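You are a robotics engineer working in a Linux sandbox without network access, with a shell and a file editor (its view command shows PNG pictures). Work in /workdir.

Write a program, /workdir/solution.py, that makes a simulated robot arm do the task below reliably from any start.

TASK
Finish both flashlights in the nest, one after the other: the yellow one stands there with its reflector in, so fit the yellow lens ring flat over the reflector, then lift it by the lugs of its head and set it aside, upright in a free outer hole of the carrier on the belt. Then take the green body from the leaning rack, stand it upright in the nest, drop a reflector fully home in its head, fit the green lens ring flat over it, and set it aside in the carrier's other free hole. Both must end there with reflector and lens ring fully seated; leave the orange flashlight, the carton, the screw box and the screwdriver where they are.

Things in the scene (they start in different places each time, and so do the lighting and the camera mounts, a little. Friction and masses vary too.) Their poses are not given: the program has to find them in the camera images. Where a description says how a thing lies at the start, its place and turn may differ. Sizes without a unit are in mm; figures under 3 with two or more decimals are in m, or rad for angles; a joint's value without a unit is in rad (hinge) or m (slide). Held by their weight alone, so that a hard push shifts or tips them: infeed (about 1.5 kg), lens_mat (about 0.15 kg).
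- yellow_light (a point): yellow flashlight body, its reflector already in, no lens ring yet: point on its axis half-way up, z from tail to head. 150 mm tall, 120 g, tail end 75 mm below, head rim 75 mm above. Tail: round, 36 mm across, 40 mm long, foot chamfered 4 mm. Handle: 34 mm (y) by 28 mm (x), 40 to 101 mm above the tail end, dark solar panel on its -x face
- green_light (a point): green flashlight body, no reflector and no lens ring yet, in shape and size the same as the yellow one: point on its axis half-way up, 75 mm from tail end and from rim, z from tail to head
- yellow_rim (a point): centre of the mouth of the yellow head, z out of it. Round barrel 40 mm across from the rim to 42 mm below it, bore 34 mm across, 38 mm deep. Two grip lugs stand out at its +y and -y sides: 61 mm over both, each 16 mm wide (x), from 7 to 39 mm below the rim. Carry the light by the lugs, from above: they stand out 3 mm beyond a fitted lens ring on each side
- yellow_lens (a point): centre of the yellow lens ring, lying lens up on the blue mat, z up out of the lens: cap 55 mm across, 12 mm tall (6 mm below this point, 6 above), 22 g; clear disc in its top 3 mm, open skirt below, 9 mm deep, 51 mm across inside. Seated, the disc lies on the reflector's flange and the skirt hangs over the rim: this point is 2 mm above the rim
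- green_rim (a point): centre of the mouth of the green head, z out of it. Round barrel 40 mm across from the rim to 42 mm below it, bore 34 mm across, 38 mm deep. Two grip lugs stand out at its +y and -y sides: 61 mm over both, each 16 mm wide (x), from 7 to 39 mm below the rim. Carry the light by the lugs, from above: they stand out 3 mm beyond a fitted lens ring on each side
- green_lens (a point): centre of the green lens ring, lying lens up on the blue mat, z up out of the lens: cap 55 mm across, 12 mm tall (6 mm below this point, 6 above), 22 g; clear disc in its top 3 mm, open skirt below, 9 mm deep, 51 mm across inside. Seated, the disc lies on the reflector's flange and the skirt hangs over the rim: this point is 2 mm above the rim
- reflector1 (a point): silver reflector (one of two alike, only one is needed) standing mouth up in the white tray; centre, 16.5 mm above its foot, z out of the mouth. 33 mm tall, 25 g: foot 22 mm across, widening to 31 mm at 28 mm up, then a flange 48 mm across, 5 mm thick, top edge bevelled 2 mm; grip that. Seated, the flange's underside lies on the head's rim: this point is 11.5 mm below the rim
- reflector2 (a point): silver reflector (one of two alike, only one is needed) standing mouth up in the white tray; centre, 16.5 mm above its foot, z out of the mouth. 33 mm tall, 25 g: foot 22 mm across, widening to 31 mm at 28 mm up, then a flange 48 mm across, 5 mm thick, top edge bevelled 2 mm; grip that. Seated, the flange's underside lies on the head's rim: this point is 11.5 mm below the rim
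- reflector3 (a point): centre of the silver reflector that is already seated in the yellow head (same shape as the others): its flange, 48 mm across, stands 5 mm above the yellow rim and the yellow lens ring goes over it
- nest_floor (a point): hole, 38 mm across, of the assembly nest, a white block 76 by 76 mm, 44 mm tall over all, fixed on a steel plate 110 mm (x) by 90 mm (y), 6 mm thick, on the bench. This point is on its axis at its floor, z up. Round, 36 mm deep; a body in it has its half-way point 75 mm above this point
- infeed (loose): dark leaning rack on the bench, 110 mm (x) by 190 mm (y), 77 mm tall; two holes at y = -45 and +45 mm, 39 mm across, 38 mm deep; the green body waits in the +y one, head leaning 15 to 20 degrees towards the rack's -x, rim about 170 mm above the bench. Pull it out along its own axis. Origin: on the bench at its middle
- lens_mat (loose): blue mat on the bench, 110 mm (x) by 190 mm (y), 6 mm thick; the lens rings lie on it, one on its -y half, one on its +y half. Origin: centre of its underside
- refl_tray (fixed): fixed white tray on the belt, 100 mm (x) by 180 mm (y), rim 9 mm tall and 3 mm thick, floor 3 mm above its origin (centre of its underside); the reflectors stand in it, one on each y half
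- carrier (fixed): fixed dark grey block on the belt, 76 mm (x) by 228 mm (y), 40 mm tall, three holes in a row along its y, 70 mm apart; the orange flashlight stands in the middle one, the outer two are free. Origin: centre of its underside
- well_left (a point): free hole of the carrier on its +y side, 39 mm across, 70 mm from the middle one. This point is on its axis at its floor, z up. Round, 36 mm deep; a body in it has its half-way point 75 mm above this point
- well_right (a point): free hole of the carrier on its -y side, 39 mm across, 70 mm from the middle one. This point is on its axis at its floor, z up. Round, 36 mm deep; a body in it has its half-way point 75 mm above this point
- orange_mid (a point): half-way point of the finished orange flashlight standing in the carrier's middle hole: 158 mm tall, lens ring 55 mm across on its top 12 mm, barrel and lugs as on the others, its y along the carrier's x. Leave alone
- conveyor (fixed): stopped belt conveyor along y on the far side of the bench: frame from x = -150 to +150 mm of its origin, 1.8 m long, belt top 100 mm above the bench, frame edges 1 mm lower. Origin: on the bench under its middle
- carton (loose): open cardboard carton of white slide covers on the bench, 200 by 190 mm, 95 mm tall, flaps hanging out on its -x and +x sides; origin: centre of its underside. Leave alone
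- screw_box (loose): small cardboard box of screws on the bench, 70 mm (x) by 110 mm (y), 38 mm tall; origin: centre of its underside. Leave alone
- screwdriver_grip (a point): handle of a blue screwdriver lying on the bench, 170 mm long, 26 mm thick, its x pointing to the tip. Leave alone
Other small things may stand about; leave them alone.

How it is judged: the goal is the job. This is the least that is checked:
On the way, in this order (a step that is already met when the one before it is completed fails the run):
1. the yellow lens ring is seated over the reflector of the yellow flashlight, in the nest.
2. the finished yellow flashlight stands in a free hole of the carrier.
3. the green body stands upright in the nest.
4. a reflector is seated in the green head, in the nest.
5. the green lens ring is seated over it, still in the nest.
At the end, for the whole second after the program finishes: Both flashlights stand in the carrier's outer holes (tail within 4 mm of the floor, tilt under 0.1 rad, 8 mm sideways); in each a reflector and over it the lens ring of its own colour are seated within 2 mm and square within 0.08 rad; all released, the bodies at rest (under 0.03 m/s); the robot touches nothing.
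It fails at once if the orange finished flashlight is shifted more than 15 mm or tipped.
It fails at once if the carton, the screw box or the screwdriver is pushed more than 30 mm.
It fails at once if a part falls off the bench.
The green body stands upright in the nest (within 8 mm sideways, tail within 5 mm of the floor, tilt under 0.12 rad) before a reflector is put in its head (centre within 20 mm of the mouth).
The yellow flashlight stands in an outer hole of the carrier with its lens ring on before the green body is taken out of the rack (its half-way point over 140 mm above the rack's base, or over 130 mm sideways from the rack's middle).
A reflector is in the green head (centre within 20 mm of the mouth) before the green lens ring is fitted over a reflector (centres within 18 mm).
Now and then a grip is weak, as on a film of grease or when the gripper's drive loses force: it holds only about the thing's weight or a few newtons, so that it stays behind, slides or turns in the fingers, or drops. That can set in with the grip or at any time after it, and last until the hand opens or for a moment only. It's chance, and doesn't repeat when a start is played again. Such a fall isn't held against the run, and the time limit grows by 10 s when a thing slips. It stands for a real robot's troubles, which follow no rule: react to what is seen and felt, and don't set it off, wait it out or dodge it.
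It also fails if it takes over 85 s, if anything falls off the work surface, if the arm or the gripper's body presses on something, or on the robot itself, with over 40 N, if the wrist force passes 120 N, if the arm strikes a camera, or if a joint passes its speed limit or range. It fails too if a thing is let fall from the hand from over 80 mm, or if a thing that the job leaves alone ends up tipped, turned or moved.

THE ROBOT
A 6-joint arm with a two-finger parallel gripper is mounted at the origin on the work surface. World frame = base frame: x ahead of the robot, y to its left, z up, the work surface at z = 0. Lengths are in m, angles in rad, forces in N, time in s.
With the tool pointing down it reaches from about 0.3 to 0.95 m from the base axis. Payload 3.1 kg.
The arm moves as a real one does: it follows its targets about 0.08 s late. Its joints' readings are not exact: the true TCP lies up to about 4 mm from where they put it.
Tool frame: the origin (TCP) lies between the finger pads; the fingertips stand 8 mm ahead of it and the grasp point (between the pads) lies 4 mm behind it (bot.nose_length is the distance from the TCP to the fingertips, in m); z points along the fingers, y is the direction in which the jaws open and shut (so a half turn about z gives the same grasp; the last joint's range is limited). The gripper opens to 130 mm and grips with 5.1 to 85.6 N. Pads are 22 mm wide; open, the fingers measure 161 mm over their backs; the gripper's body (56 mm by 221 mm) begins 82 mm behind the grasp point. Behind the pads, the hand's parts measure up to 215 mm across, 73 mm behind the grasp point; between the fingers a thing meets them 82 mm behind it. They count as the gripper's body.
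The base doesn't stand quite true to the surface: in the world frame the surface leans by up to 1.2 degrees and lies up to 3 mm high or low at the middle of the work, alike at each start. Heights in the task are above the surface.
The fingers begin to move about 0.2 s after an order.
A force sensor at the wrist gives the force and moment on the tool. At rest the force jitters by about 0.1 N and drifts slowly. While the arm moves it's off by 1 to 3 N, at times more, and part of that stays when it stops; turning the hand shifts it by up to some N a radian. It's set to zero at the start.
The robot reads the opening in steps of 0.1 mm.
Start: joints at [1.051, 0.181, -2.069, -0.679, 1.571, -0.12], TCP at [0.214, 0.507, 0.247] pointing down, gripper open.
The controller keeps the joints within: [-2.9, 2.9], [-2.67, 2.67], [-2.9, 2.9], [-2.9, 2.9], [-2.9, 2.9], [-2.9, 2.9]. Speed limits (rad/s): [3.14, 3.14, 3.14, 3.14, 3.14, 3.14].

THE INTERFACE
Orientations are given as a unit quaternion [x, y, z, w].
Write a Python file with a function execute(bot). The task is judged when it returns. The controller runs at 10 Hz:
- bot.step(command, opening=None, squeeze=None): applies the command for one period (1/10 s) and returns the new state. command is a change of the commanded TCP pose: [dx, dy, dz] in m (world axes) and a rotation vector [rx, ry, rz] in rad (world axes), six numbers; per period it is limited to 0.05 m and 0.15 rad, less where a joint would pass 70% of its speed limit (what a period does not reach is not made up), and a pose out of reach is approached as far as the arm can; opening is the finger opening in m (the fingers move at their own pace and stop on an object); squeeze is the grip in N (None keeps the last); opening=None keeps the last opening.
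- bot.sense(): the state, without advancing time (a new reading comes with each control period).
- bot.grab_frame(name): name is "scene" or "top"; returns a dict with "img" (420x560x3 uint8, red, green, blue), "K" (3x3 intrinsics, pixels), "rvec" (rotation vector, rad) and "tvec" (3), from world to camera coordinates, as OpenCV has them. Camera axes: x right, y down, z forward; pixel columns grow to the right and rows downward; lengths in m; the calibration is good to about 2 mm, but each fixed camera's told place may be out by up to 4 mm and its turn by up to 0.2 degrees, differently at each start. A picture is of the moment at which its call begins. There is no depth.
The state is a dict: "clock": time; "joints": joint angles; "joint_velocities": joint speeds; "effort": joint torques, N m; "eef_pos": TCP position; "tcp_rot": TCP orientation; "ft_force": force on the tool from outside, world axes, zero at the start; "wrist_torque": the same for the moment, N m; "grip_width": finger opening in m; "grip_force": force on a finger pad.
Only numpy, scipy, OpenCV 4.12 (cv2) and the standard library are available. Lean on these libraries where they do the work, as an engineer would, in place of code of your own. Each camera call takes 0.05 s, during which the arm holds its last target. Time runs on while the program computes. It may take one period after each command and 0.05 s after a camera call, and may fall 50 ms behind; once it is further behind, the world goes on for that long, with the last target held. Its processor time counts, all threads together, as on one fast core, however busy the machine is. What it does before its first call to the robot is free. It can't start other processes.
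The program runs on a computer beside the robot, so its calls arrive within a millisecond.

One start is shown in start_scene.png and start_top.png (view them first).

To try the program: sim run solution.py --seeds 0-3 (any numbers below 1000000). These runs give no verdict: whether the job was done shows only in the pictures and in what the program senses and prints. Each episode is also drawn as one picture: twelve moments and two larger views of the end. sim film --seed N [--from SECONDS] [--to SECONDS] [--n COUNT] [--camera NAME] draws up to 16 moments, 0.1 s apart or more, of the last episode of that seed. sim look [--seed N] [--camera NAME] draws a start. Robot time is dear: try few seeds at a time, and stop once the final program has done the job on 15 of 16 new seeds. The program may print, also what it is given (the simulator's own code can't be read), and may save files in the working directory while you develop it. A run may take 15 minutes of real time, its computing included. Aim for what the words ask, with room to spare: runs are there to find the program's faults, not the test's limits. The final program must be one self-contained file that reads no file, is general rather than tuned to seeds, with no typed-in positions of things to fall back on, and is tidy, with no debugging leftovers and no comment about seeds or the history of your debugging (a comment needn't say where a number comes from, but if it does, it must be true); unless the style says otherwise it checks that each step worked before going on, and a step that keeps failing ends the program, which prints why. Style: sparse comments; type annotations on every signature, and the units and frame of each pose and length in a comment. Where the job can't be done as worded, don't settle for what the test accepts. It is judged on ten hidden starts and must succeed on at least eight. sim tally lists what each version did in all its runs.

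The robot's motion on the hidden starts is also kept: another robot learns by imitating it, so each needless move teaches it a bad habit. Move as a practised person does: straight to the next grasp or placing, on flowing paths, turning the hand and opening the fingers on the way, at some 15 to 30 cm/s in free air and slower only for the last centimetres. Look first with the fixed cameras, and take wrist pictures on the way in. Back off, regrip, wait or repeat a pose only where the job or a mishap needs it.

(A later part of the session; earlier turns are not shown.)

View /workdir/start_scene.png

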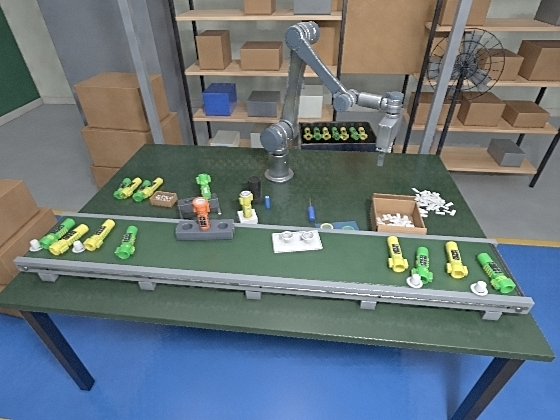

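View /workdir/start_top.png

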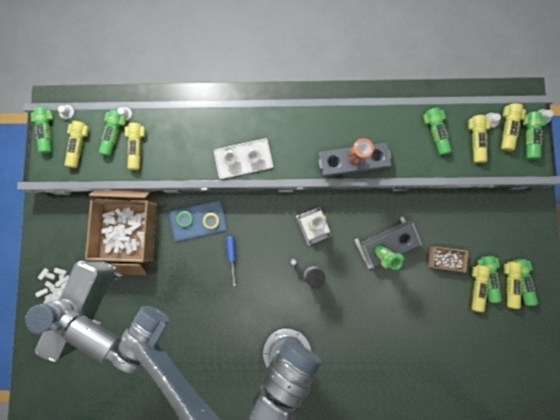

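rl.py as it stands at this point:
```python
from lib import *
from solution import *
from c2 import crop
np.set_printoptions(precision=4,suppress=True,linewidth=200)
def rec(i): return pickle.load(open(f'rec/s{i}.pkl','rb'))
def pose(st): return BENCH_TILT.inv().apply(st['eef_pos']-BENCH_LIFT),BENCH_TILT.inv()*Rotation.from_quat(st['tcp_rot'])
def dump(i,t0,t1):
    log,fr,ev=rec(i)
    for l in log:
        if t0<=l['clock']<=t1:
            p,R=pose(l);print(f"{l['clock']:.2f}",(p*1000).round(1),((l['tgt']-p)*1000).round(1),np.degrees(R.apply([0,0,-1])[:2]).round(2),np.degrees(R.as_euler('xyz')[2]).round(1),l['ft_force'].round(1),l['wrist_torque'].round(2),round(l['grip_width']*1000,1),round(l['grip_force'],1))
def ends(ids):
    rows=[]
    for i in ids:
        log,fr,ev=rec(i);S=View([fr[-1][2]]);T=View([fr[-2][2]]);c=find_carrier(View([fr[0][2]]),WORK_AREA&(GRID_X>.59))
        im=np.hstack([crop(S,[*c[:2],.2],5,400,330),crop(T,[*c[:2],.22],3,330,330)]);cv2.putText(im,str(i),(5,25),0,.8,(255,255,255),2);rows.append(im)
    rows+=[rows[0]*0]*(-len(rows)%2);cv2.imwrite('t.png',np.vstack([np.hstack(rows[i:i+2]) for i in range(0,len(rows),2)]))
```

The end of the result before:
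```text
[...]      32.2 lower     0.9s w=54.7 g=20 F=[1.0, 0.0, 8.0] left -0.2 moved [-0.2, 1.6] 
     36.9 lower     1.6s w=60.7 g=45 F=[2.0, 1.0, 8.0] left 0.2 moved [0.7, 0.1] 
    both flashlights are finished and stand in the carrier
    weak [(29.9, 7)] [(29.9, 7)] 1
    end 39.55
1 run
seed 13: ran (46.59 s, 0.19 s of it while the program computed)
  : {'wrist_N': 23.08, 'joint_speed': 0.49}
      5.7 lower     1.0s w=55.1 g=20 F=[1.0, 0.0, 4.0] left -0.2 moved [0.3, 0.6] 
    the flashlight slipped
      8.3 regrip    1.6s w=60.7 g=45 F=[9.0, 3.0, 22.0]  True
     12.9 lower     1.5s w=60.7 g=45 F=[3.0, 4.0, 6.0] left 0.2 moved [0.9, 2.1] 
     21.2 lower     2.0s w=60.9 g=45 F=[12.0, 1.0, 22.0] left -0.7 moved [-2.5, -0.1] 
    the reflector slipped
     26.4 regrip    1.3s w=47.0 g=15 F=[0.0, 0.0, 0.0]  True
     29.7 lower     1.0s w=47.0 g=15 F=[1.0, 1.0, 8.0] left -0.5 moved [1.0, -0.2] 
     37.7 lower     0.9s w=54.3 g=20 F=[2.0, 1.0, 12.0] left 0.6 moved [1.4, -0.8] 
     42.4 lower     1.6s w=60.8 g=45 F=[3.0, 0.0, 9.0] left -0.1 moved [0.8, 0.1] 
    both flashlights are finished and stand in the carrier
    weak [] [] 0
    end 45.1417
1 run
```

```bash
cd /workdir; python3 - <<'E'
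from rl import *
rows=[]
for i in (5,7,10,13):
    log,fr,ev=rec(i);s=Scene(View([f[2] for f in fr[:2]]),View([f[2] for f in fr[2:4]]))
    k=[j for j in range(4,len(fr)) if fr[j][0]=='scene'][0];p,R=pose(fr[k][1]);S=View([fr[k][2]]);S.k[:2,2]+=s.side_shift
    S0=View([fr[2][2]]);S0.k[:2,2]+=s.side_shift;B=[b@s.lean.T+s.rim for b in BODY[:3]]
    pt,Rt=pose(fr[k-1][1]);T=View([fr[k-1][2]]);o=cap_offset(T,pt,Rt)
    print(i,s.rim,p,o,(s.rim-.03*s.lean[:,2]-p)*1000,[np.round(cap_offset(View([f[2]]),*pose(f[1]))*1000,1) for f in fr[4:9] if f[0]=='top'])
    c=pt-CAP_BEHIND*Rt.apply(UP)+CAP_ASIDE+[*o,0]
    rows.append(np.vstack([crop(S,s.rim-[0,0,.03],11,480,600,B[2:]),crop(S0,s.rim-[0,0,.05],11,480,450,B),crop(T,c,10,480,400,[c+Rt.apply(circle(.0278))])]))
cv2.imwrite('t.png',np.hstack(rows))
dump(5,19.6,21.2);dump(13,7,10)
E
```

View /workdir/t.png

```text
5 [0.3585 0.3524 0.1703] [0.3676 0.3501 0.143 ] [0.0011 0.0022] [ 0.7522  2.6238 -1.0531] [array([-0.3,  0.5]), array([1.4, 1.9]), array([ 0.7, -0.7]), array([1.1, 2.2])]
7 [ 0.3529 -0.251   0.1703] [ 0.3606 -0.2547  0.1435] [0.0019 0.0012] [ 2.0779  2.0758 -1.5106] [array([ 0.3, -0.5]), array([ 0.5, -0.4]), array([-0.4,  0.3]), array([1.9, 1.2])]
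10 [ 0.4124 -0.18    0.1703] [ 0.4189 -0.1845  0.1429] [0.0031 0.0013] [ 3.2267  2.6491 -0.9048] [array([3.8, 0.6]), array([ 2.7, -0. ]), array([ 2.6, -2.4]), array([3.1, 1.3])]
Traceback (most recent call last):
  File "<stdin>", line 8, in <module>
TypeError: unsupported operand type(s) for *: 'NoneType' and 'int'
```

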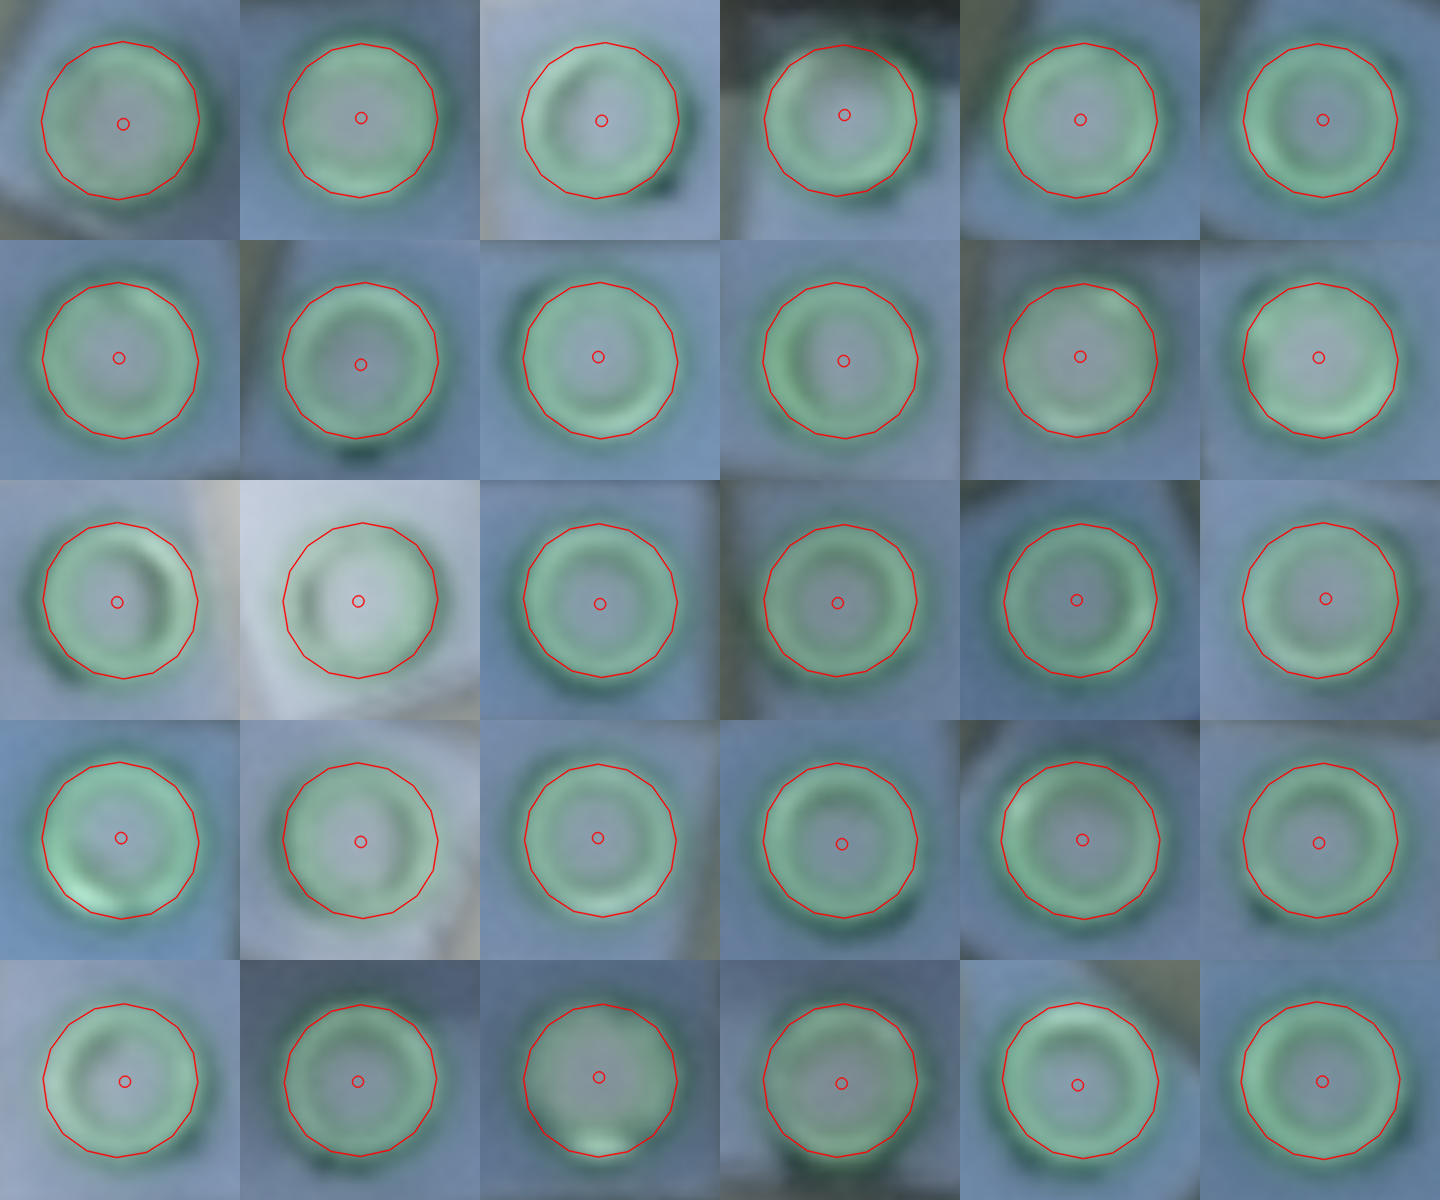

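```bash
cd /workdir; python3 - <<'E'
from rl import *
rows=[]
for i in (5,7,10,13):
    log,fr,ev=rec(i);s=Scene(View([f[2] for f in fr[:2]]),View([f[2] for f in fr[2:4]]))
    k=[j for j in range(4,len(fr)) if fr[j][0]=='scene'][0];p,R=pose(fr[k][1]);S=View([fr[k][2]]);S.k[:2,2]+=s.side_shift
    S0=View([fr[2][2]]);S0.k[:2,2]+=s.side_shift;B=[b@s.lean.T+s.rim for b in BODY[:3]]
    pt,Rt=pose(fr[k-1][1]);T=View([fr[k-1][2]]);o=cap_offset(T,pt,Rt);print(i,o,[cap_offset(View([f[2]]),*pose(f[1])) is not None for f in fr[4:] if f[0]=='top'])
    if o is None:o=[0,0]
    c=pt-CAP_BEHIND*Rt.apply(UP)+CAP_ASIDE+[*o,0]
    rows.append(np.vstack([crop(S,s.rim-[0,0,.03],11,480,600,B[2:]),crop(S0,s.rim-[0,0,.05],11,480,450,B),crop(T,c,10,480,400,[c+Rt.apply(circle(.0278))])]))
cv2.imwrite('t.png',np.hstack(rows))
dump(5,19.6,21.2);dump(7,16,17.8);dump(13,7.4,10)
E
```

View /workdir/t.png

```text
5 [0.0011 0.0022] [True, True, True, True, True, True, True, True, True, True, True]
7 [0.0019 0.0012] [True, True, True, True, True, True, True, True, True, True, True]
10 [0.0031 0.0013] [True, True, True, True, True, True, True, True, True, True, True]
13 None [True, True, True, False, True, True, True, True, True, True, True]
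19.67 [367.6 350.1 143. ] [-0.4  0.5 -1. ] [-18.96  -0.61] 7.1 [ 1.1 -0.4  0.1] [-0.05  0.34 -0.04] 82.0 0.0
19.82 [367.7 350.2 142.3] [-0.4  0.4 -0.3] [-18.95  -0.61] 7.1 [ 1.  -0.5  0.7] [-0.02  0.35 -0.03] 82.0 0.0
19.92 [367.7 350.1 142.3] [-0.4  0.5 -0.2] [-18.95  -0.6 ] 7.1 [ 0.9 -0.6  0.6] [-0.04  0.35 -0.02] 82.0 0.0
20.02 [367.6 350.1 142.2] [ 0.1 -0.   0.1] [-18.94  -0.61] 7.2 [-0.1  0.5  0.9] [0.16 0.45 0.02] 63.4 0.2
20.12 [367.6 350.1 142.2] [0. 0. 0.] [-18.95  -0.6 ] 7.2 [ 0.7 -0.3  0.7] [-0.04  0.34 -0.04] 61.0 45.0
20.22 [367.6 350.2 142.2] [ 0. -0.  0.] [-18.95  -0.61] 7.3 [1.3 0.3 0.1] [0.16 0.31 0.06] 60.7 40.7
20.32 [367.5 350.3 142.2] [-0.2 -0.1  0.9] [-18.95  -0.61] 7.4 [ 1.  -0.5  0.4] [-0.01  0.32 -0.  ] 60.8 33.2
20.42 [367.1 349.9 143. ] [-0.8  0.2  2.9] [-18.9   -0.57] 7.3 [ 1.7 -0.6 -1.6] [0.1  0.31 0.01] 60.8 33.1
20.52 [365.2 349.6 146.4] [-0.9  0.4  5.2] [-18.82  -0.53] 7.3 [ 1.6  0.9 -1.4] [0.22 0.34 0.06] 60.8 33.1
20.62 [362.2 349.2 152.7] [-0.6  0.7  6.6] [-18.78  -0.49] 7.3 [ 1.   0.2 -1.7] [0.24 0.38 0.09] 60.8 33.1
20.72 [358.8 349.3 160.7] [-0.2  0.5  7. ] [-18.81  -0.49] 7.4 [ 0.7 -1.2 -1.1] [0.   0.4  0.02] 60.8 33.1
20.82 [355.6 349.4 169.3] [0.2 0.2 7.4] [-18.81  -0.5 ] 7.4 [ 0.6 -1.1 -1.8] [-0.04  0.41 -0.01] 60.8 33.1
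20.92 [352.6 349.1 179.1] [0.7 0.2 9.6] [-18.77  -0.47] 7.5 [ 0.7 -0.8 -1.1] [-0.06  0.47 -0.02] 60.8 33.1
21.02 [350.5 348.1 192.1] [ 2.  -0.9 12.6] [-18.73  -0.45] 7.7 [ 0.6 -0.8 -0.5] [-0.07  0.47 -0.04] 60.8 33.1
21.12 [350.1 344.9 208.8] [ 4.  -5.  13.9] [-18.52  -0.7 ] 9.0 [ 1.1  0.1 -0.9] [-0.06  0.46 -0.01] 60.8 33.1
16.01 [ 353.4 -253.2  171.4] [ 0.6  1.1 -8.2] [-18.77   3.32] -9.6 [-1.8 -1.7  1.8] [ 0.06  0.39 -0.03] 82.0 0.0
16.11 [ 355.3 -254.4  162.5] [ 1.   1.6 -6.9] [-18.75   3.27] -9.6 [-1.1 -1.3  0.5] [ 0.08  0.41 -0.03] 82.0 0.0
16.21 [ 357.2 -255.3  155.3] [ 0.9  2.  -5.5] [-18.76   3.24] -9.7 [-0.8 -2.4  0.1] [ 0.05  0.42 -0.04] 82.0 0.0
16.31 [ 359.  -255.7  150. ] [ 0.6  2.1 -4.4] [-18.76   3.24] -9.7 [-0.9 -2.2  0.4] [ 0.04  0.41 -0.04] 82.0 0.0
16.41 [ 360.1 -255.3  146. ] [ 0.3  1.6 -2.9] [-18.74   3.19] -9.7 [-0.6 -2.2  0.3] [ 0.06  0.41 -0.04] 82.0 0.0
16.51 [ 360.6 -254.7  143.5] [ 0.1  0.9 -1.4] [-18.71   3.11] -9.7 [-0.9 -1.7  0.6] [ 0.06  0.41 -0.03] 82.0 0.0
16.66 [ 360.8 -254.   142.4] [-0.1  0.3 -0.3] [-18.69   3.06] -9.7 [-0.9 -2.   0.7] [ 0.06  0.41 -0.03] 82.0 0.0
16.76 [ 360.8 -253.8  142.3] [-0.1  0.  -0.2] [-18.68   3.04] -9.7 [-0.9 -1.9  0.3] [ 0.05  0.41 -0.03] 82.0 0.0
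16.86 [ 360.8 -253.6  142.2] [ 0.  -0.2  0.1] [-18.67   3.02] -9.7 [-1.2 -2.   0.5] [ 0.13  0.42 -0.02] 63.4 0.2
16.96 [ 360.8 -253.6  142.2] [-0.  -0.2  0.1] [-18.68   3.03] -9.7 [-0.6 -1.9  0.8] [ 0.06  0.3  -0.03] 61.0 44.5
17.06 [ 360.9 -253.6  142.2] [-0.1 -0.2  0.1] [-18.68   3.03] -9.7 [-0.5 -2.   1. ] [ 0.05  0.3  -0.03] 61.0 44.5
17.16 [ 360.8 -253.6  142.3] [-0.3 -0.1  0.9] [-18.68   3.03] -9.7 [-0.3 -2.2  0.3] [ 0.06  0.31 -0.02] 61.0 44.5
17.26 [ 360.2 -252.9  143.1] [-0.7 -0.7  2.8] [-18.61   2.94] -9.7 [ 0.2 -2.2 -0.8] [ 0.07  0.27 -0.03] 61.0 44.5
17.36 [ 358.5 -251.9  146.7] [-0.9 -1.4  5. ] [-18.55   2.88] -9.7 [ 1.3 -2.7 -0.7] [-0.2  -0.09 -0.09] 61.0 44.5
17.46 [ 356.2 -251.6  153.2] [-1.3 -1.3  6.2] [-18.56   2.91] -9.7 [ 1.2 -3.6 -1.3] [-0.31 -0.1  -0.13] 61.0 44.5
17.56 [ 353.5 -251.2  161.2] [-1.4 -1.2  6.6] [-18.57   2.94] -9.7 [ 1.  -3.1 -1. ] [-0.33 -0.06 -0.14] 61.0 44.5
17.66 [ 350.6 -250.8  169.9] [-1.4 -1.2  7. ] [-18.57   2.95] -9.7 [ 0.8 -3.7 -1. ] [-0.37 -0.03 -0.15] 61.0 44.4
17.76 [ 347.4 -249.8  179.1] [-0.5 -1.7  9.7] [-18.45   2.85] -9.7 [-0.9 -1.4 -1.6] [ 0.1   0.56 -0.02] 61.0 44.5
7.49 [416.1 -78.3 129.8] [ 1.1 -0.2 -1.8] [ 0.2  -0.01] 3.0 [ 1.5  1.9 -0.1] [ 0.04  0.02 -0.04] 82.0 0.0
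7.59 [416.4 -78.5 127.7] [ 0.8 -0.1  0.3] [0.13 0.02] 3.0 [ 1.6  1.7 -0.1] [ 0.03 -0.01 -0.04] 82.0 0.0
7.69 [416.8 -78.6 127.9] [0.4 0.  0.1] [0.04 0.05] 3.0 [1.7 1.8 0.4] [ 0.02 -0.   -0.06] 82.0 0.0
7.79 [416.9 -78.6 128. ] [-0.  0. -0.] [0.03 0.05] 3.0 [1.7 1.9 0.4] [ 0.02 -0.   -0.06] 63.4 0.0
7.89 [416.9 -78.6 127.9] [-0. -0. -0.] [0.03 0.04] 3.0 [1.6 1.9 0.1] [ 0.01  0.01 -0.06] 60.7 45.0
7.99 [416.9 -78.6 128. ] [-0. -0. -0.] [0.03 0.04] 3.0 [ 1.6  1.8 -0. ] [-0.   -0.01 -0.06] 60.7 45.0
8.09 [416.9 -78.6 128. ] [-0.  -0.   0.9] [0.03 0.04] 3.0 [1.6 1.9 0.1] [-0.01 -0.   -0.06] 60.7 45.0
8.19 [415.7 -78.2 128.4] [ 1.1 -0.4  3.4] [ 0.19 -0.02] 3.0 [ 2.7  1.8 -2.7] [-0.15 -0.45 -0.04] 60.7 45.0
8.29 [415.2 -77.9 132.1] [ 1.7 -0.7  5.7] [ 0.27 -0.08] 3.0 [ 1.4  2.2 -2.1] [ 0.04  0.03 -0.05] 60.9 13.5
8.39 [416.5 -78.3 136.6] [ 0.4 -0.3 -0.2] [0.04 0.08] 3.1 [ 1.9  1.7 -0.1] [ 0.05  0.08 -0.05] 60.7 45.0
8.49 [417.  -78.  135.5] [ 0.1 -0.6 -2.6] [0.05 0.02] 3.1 [-0.   2.2 -1.5] [ 0.16  0.43 -0.05] 60.7 45.0
8.59 [417.3 -78.2 132.3] [-0.2 -0.3 -2.8] [0.06 0.06] 3.1 [-0.9  2.7 -1.2] [ 0.27  0.79 -0.05] 60.7 45.0
8.69 [418.5 -78.3 130.6] [-1.3 -0.3 -2.6] [-0.22  0.04] 3.0 [-8.   4.9 19.6] [ 0.96  2.75 -0.1 ] 60.7 45.0
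8.79 [419.  -78.  130.6] [-0.5 -0.2 -0. ] [-0.29  0.14] 2.9 [-5.8  4.2 17.5] [ 0.8   2.22 -0.06] 60.7 45.0
8.89 [418.6 -78.1 130.6] [-0.1 -0.1 -0. ] [-0.11  0.11] 2.9 [-2.5  2.6  8.3] [ 0.29  1.13 -0.06] 60.7 45.0
8.99 [418.7 -78.1 130.6] [-0.1 -0.1 -0. ] [-0.1  0.1] 2.9 [-2.4  2.9  9.3] [ 0.39  1.2  -0.06] 60.7 45.0
9.09 [418.6 -77.9 130.3] [-0.1 -0.3  0.3] [-0.08 -0.09] 2.8 [ 1.6  2.  -0. ] [ 0.02 -0.01 -0.05] 76.5 0.0
9.19 [418.3 -79.  130.3] [0.3 0.7 0.3] [0.01 0.05] 2.8 [1.1 1.6 0.1] [-0.05  0.02 -0.05] 81.3 0.0
9.29 [418.4 -78.7 130.2] [-0.5  0.3 -0.9] [-0.02 -0.03] 2.9 [1.6 1.7 0.2] [ 0.01 -0.01 -0.05] 82.0 0.0
9.39 [419.  -78.9 130. ] [-1.8  0.4 -2. ] [-0.16  0.01] 3.0 [1.7 1.6 0.3] [ 0.01 -0.04 -0.06] 82.0 0.0
9.49 [418.2 -78.6 128.8] [-1.   0.1 -0.8] [-0.1  -0.01] 3.0 [ 1.4  1.9 -0. ] [ 0.03  0.01 -0.05] 82.0 0.0
9.59 [417.9 -78.5 128.5] [-0.7 -0.  -0.5] [-0.09 -0.02] 3.0 [1.6 1.8 0.2] [ 0.01  0.   -0.06] 82.0 0.0
9.69 [417.7 -78.4 128.3] [ 0.2 -0.1  0.2] [-0.06 -0.02] 3.0 [1.7 1.6 0.5] [ 0.03  0.01 -0.04] 63.4 0.0
9.79 [417.7 -78.4 128.3] [ 0.2 -0.1  0.2] [-0.07 -0.03] 3.0 [1.7 1.8 1.5] [ 0.04  0.04 -0.03] 60.7 45.0
9.89 [417.7 -78.4 128.3] [ 0.3 -0.1  0.2] [-0.08 -0.03] 3.0 [1.7 1.7 2.2] [ 0.05  0.07 -0.05] 60.7 45.0
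9.99 [417.6 -78.4 128.3] [ 0.3 -0.1  1.1] [-0.08 -0.03] 3.0 [1.5 1.8 2.2] [ 0.05  0.06 -0.05] 60.7 45.0
```

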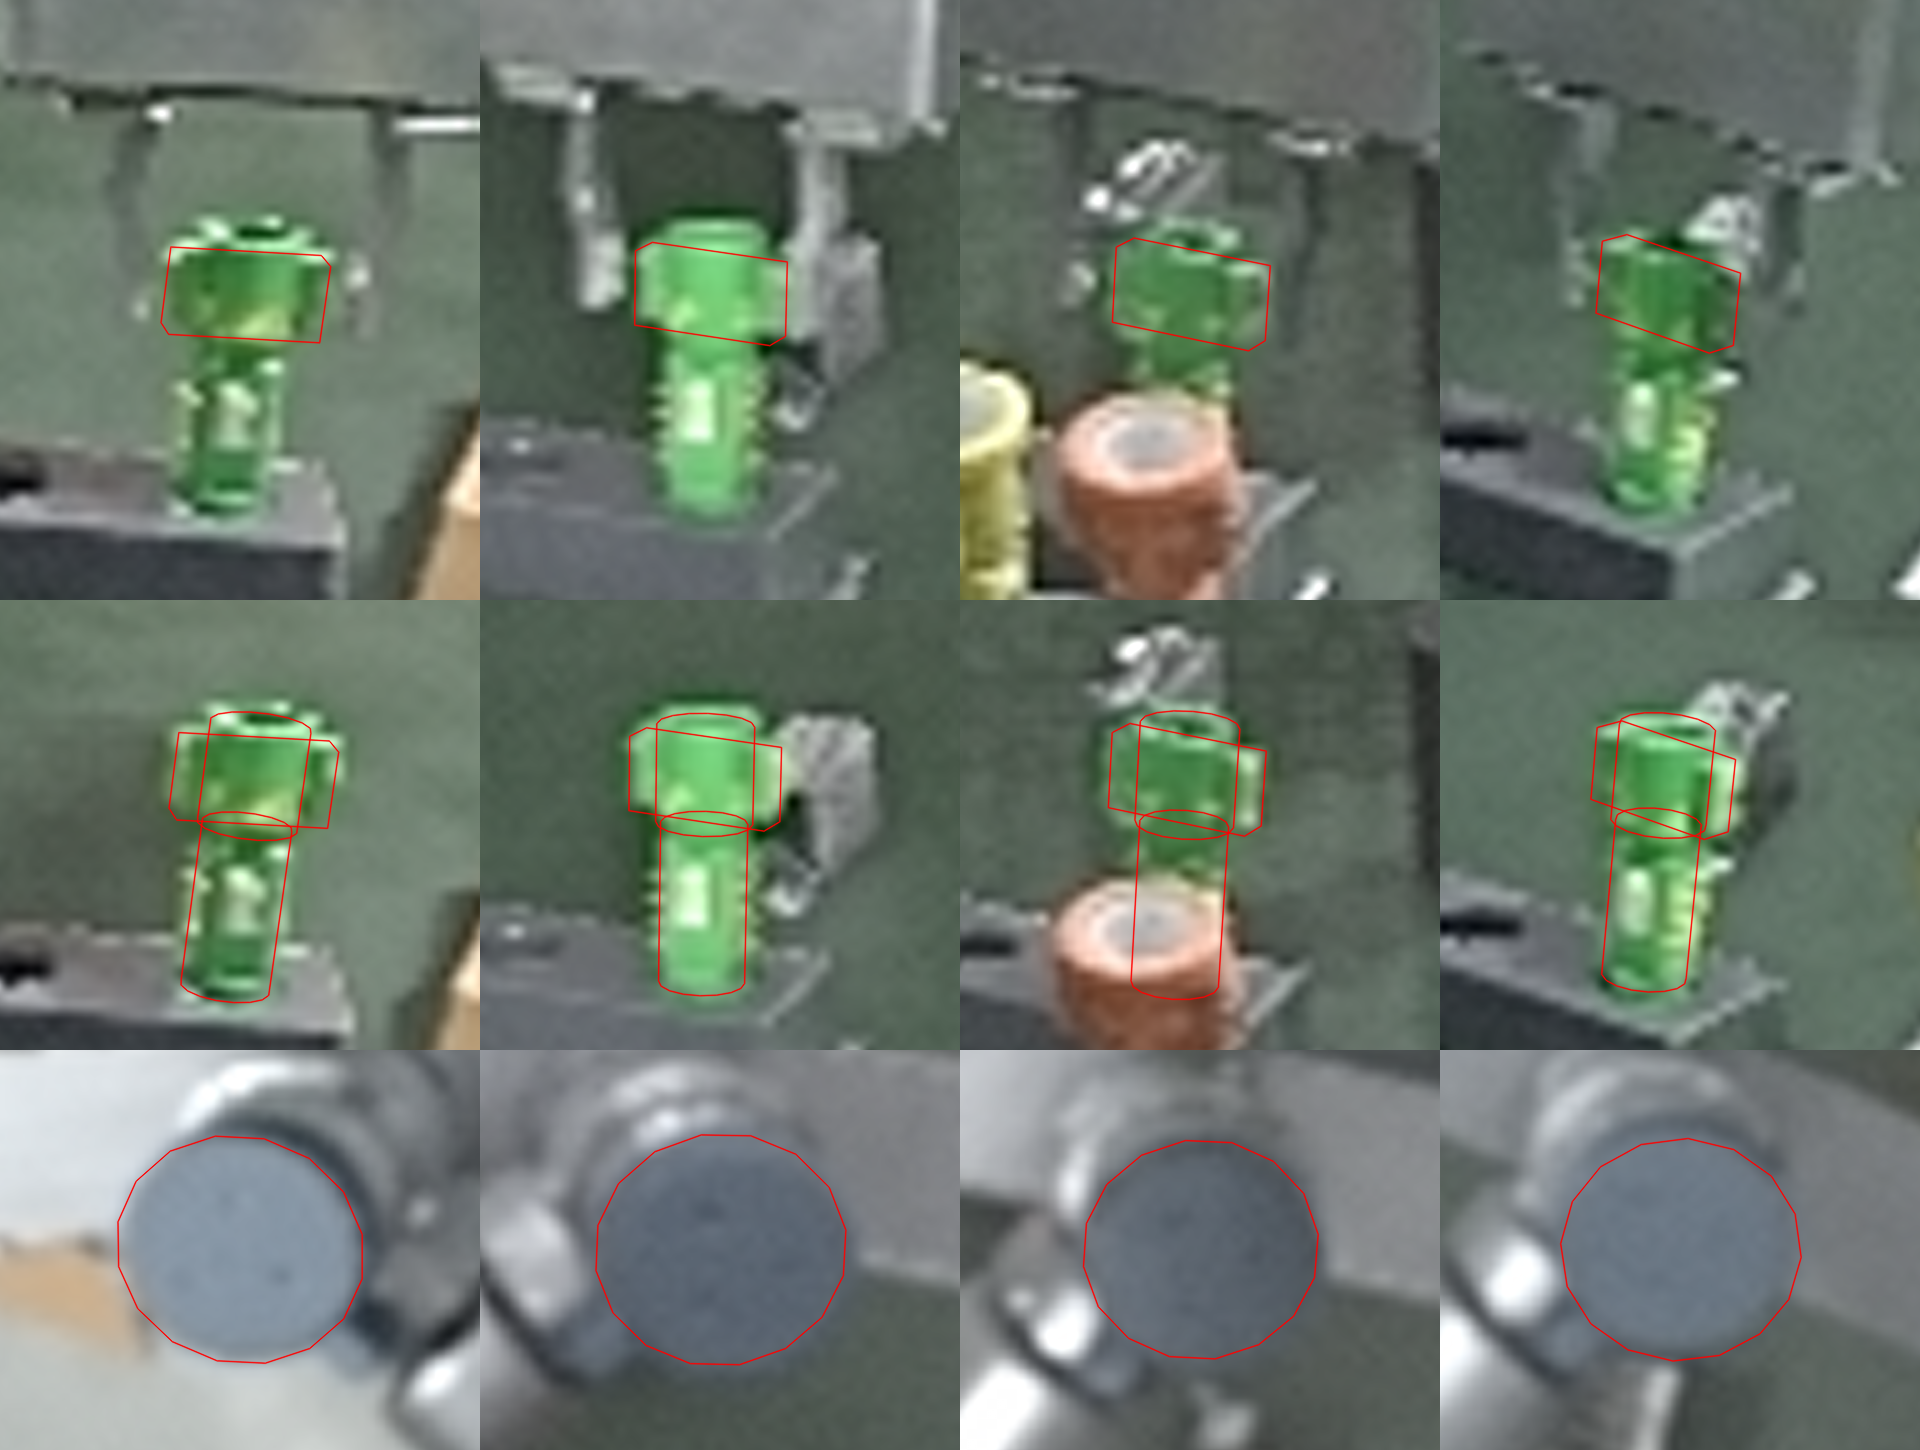

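```bash
cd /workdir; python3 - <<'E'
from rl import *
np.set_printoptions(precision=1)
for i in range(14):
    log,fr,ev=rec(i);O=[];t=None
    for f in fr[4:-2]:
        if f[0]!='top':continue
        p,R=pose(f[1]);o=cap_offset(View([f[2]]),p,R)
        if o is None:continue
        if abs(R.apply(UP)[2])<.97:t=o*1000
        else:O.append(o*1000)
    s=[]
    for n,a,b in ev:
        if n=='close_on' and log[b-1]['grip_width']>.06:
            p,R=pose(log[a]);d=log[a+2]['wrist_torque']-log[a+1]['wrist_torque'];F=np.array([-d[1],d[0]])/.2
            s.append(('RACK' if abs(R.apply(UP)[2])<.97 else 'nest',F,round(log[b-1]['grip_width']*1000,1)));
            if s[-1][0]=='RACK':y=p[1]
    print(i,round(y,2),'tilted-mean',None if t is None else t-np.mean(O,0),'sd',np.std(O,0),*[f'{a} {b} {c}' for a,b,c in s])
E
```

```text
0 -0.3 tilted-mean [-0.7 -0.2] sd [1.  1.6] nest [-0.1 -0. ] 60.8 RACK [ 0.  -0.1] 60.7 nest [-0.   0.1] 60.7
1 -0.31 tilted-mean [-0.8 -1.2] sd [0.5 1.3] nest [-0.6  0.1] 60.7 RACK [-0.1  0.1] 60.7 nest [ 0.6 -0.1] 60.7
2 -0.22 tilted-mean [-1.7  0.7] sd [0.5 1.5] nest [0.3 0. ] 60.8 RACK [0.1 0.5] 61.3 nest [0.2 0.1] 61.3
3 -0.32 tilted-mean [-0.2 -0.2] sd [0.7 1.2] nest [-0.  0.] 60.8 RACK [0.6 0.4] 60.8 nest [-0.4  0.2] 60.8
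4 -0.13 tilted-mean [-2.3  1.1] sd [0.9 0.9] nest [0.1 0. ] 61.0 RACK [0.3 0.5] 60.8 nest [ 1.7 -0.1] 60.7
5 0.35 tilted-mean [-0.   0.9] sd [1.  1.3] nest [ 0.  -1.2] 60.7 RACK [-0.5  1. ] 60.7 nest [-0.1  0. ] 60.9
6 0.38 tilted-mean [-2.9  1.3] sd [1.1 1.9] nest [-0.  0.] 60.7 RACK [0.3 0. ] 60.8 nest [ 1.6 -0.3] 60.7
7 -0.25 tilted-mean [1.9 1. ] sd [0.6 0.7] nest [-0. -0.] 60.8 RACK [-0.1  0.4] 61.0 nest [-0.  0.] 60.7
8 0.38 tilted-mean [-0.9  2.8] sd [1.4 1.4] nest [0.1 0.7] 60.8 RACK [-0.1 -0.1] 60.8 nest [0.4 0. ] 60.7
9 0.24 tilted-mean [0.2 1.5] sd [1.2 1.2] nest [ 1.8 -1. ] 61.0 RACK [0.2 0.3] 60.7 nest [-0.  0.] 60.7
10 -0.18 tilted-mean [0.4 1.3] sd [0.7 1.3] nest [-0.1 -0. ] 60.8 RACK [0.1 0.2] 60.9 nest [2.1 0. ] 60.7
11 0.35 tilted-mean None sd [1.3 1.3] nest [-0.1  0.1] 60.8 RACK [-0.2  0.3] 60.9 nest [2.  0.2] 60.9
12 0.24 tilted-mean [1.7 0.5] sd [0.8 1. ] nest [-0.1  0. ] 61.2 RACK [-0.  0.] 60.7 nest [-0.1  0. ] 60.7
13 -0.23 tilted-mean None sd [1.  1.6] nest [-0.  0.] 60.7 nest [-0.1  0.1] 60.7 RACK [-0. -0.] 60.9 nest [-0.2 -0. ] 60.8
```

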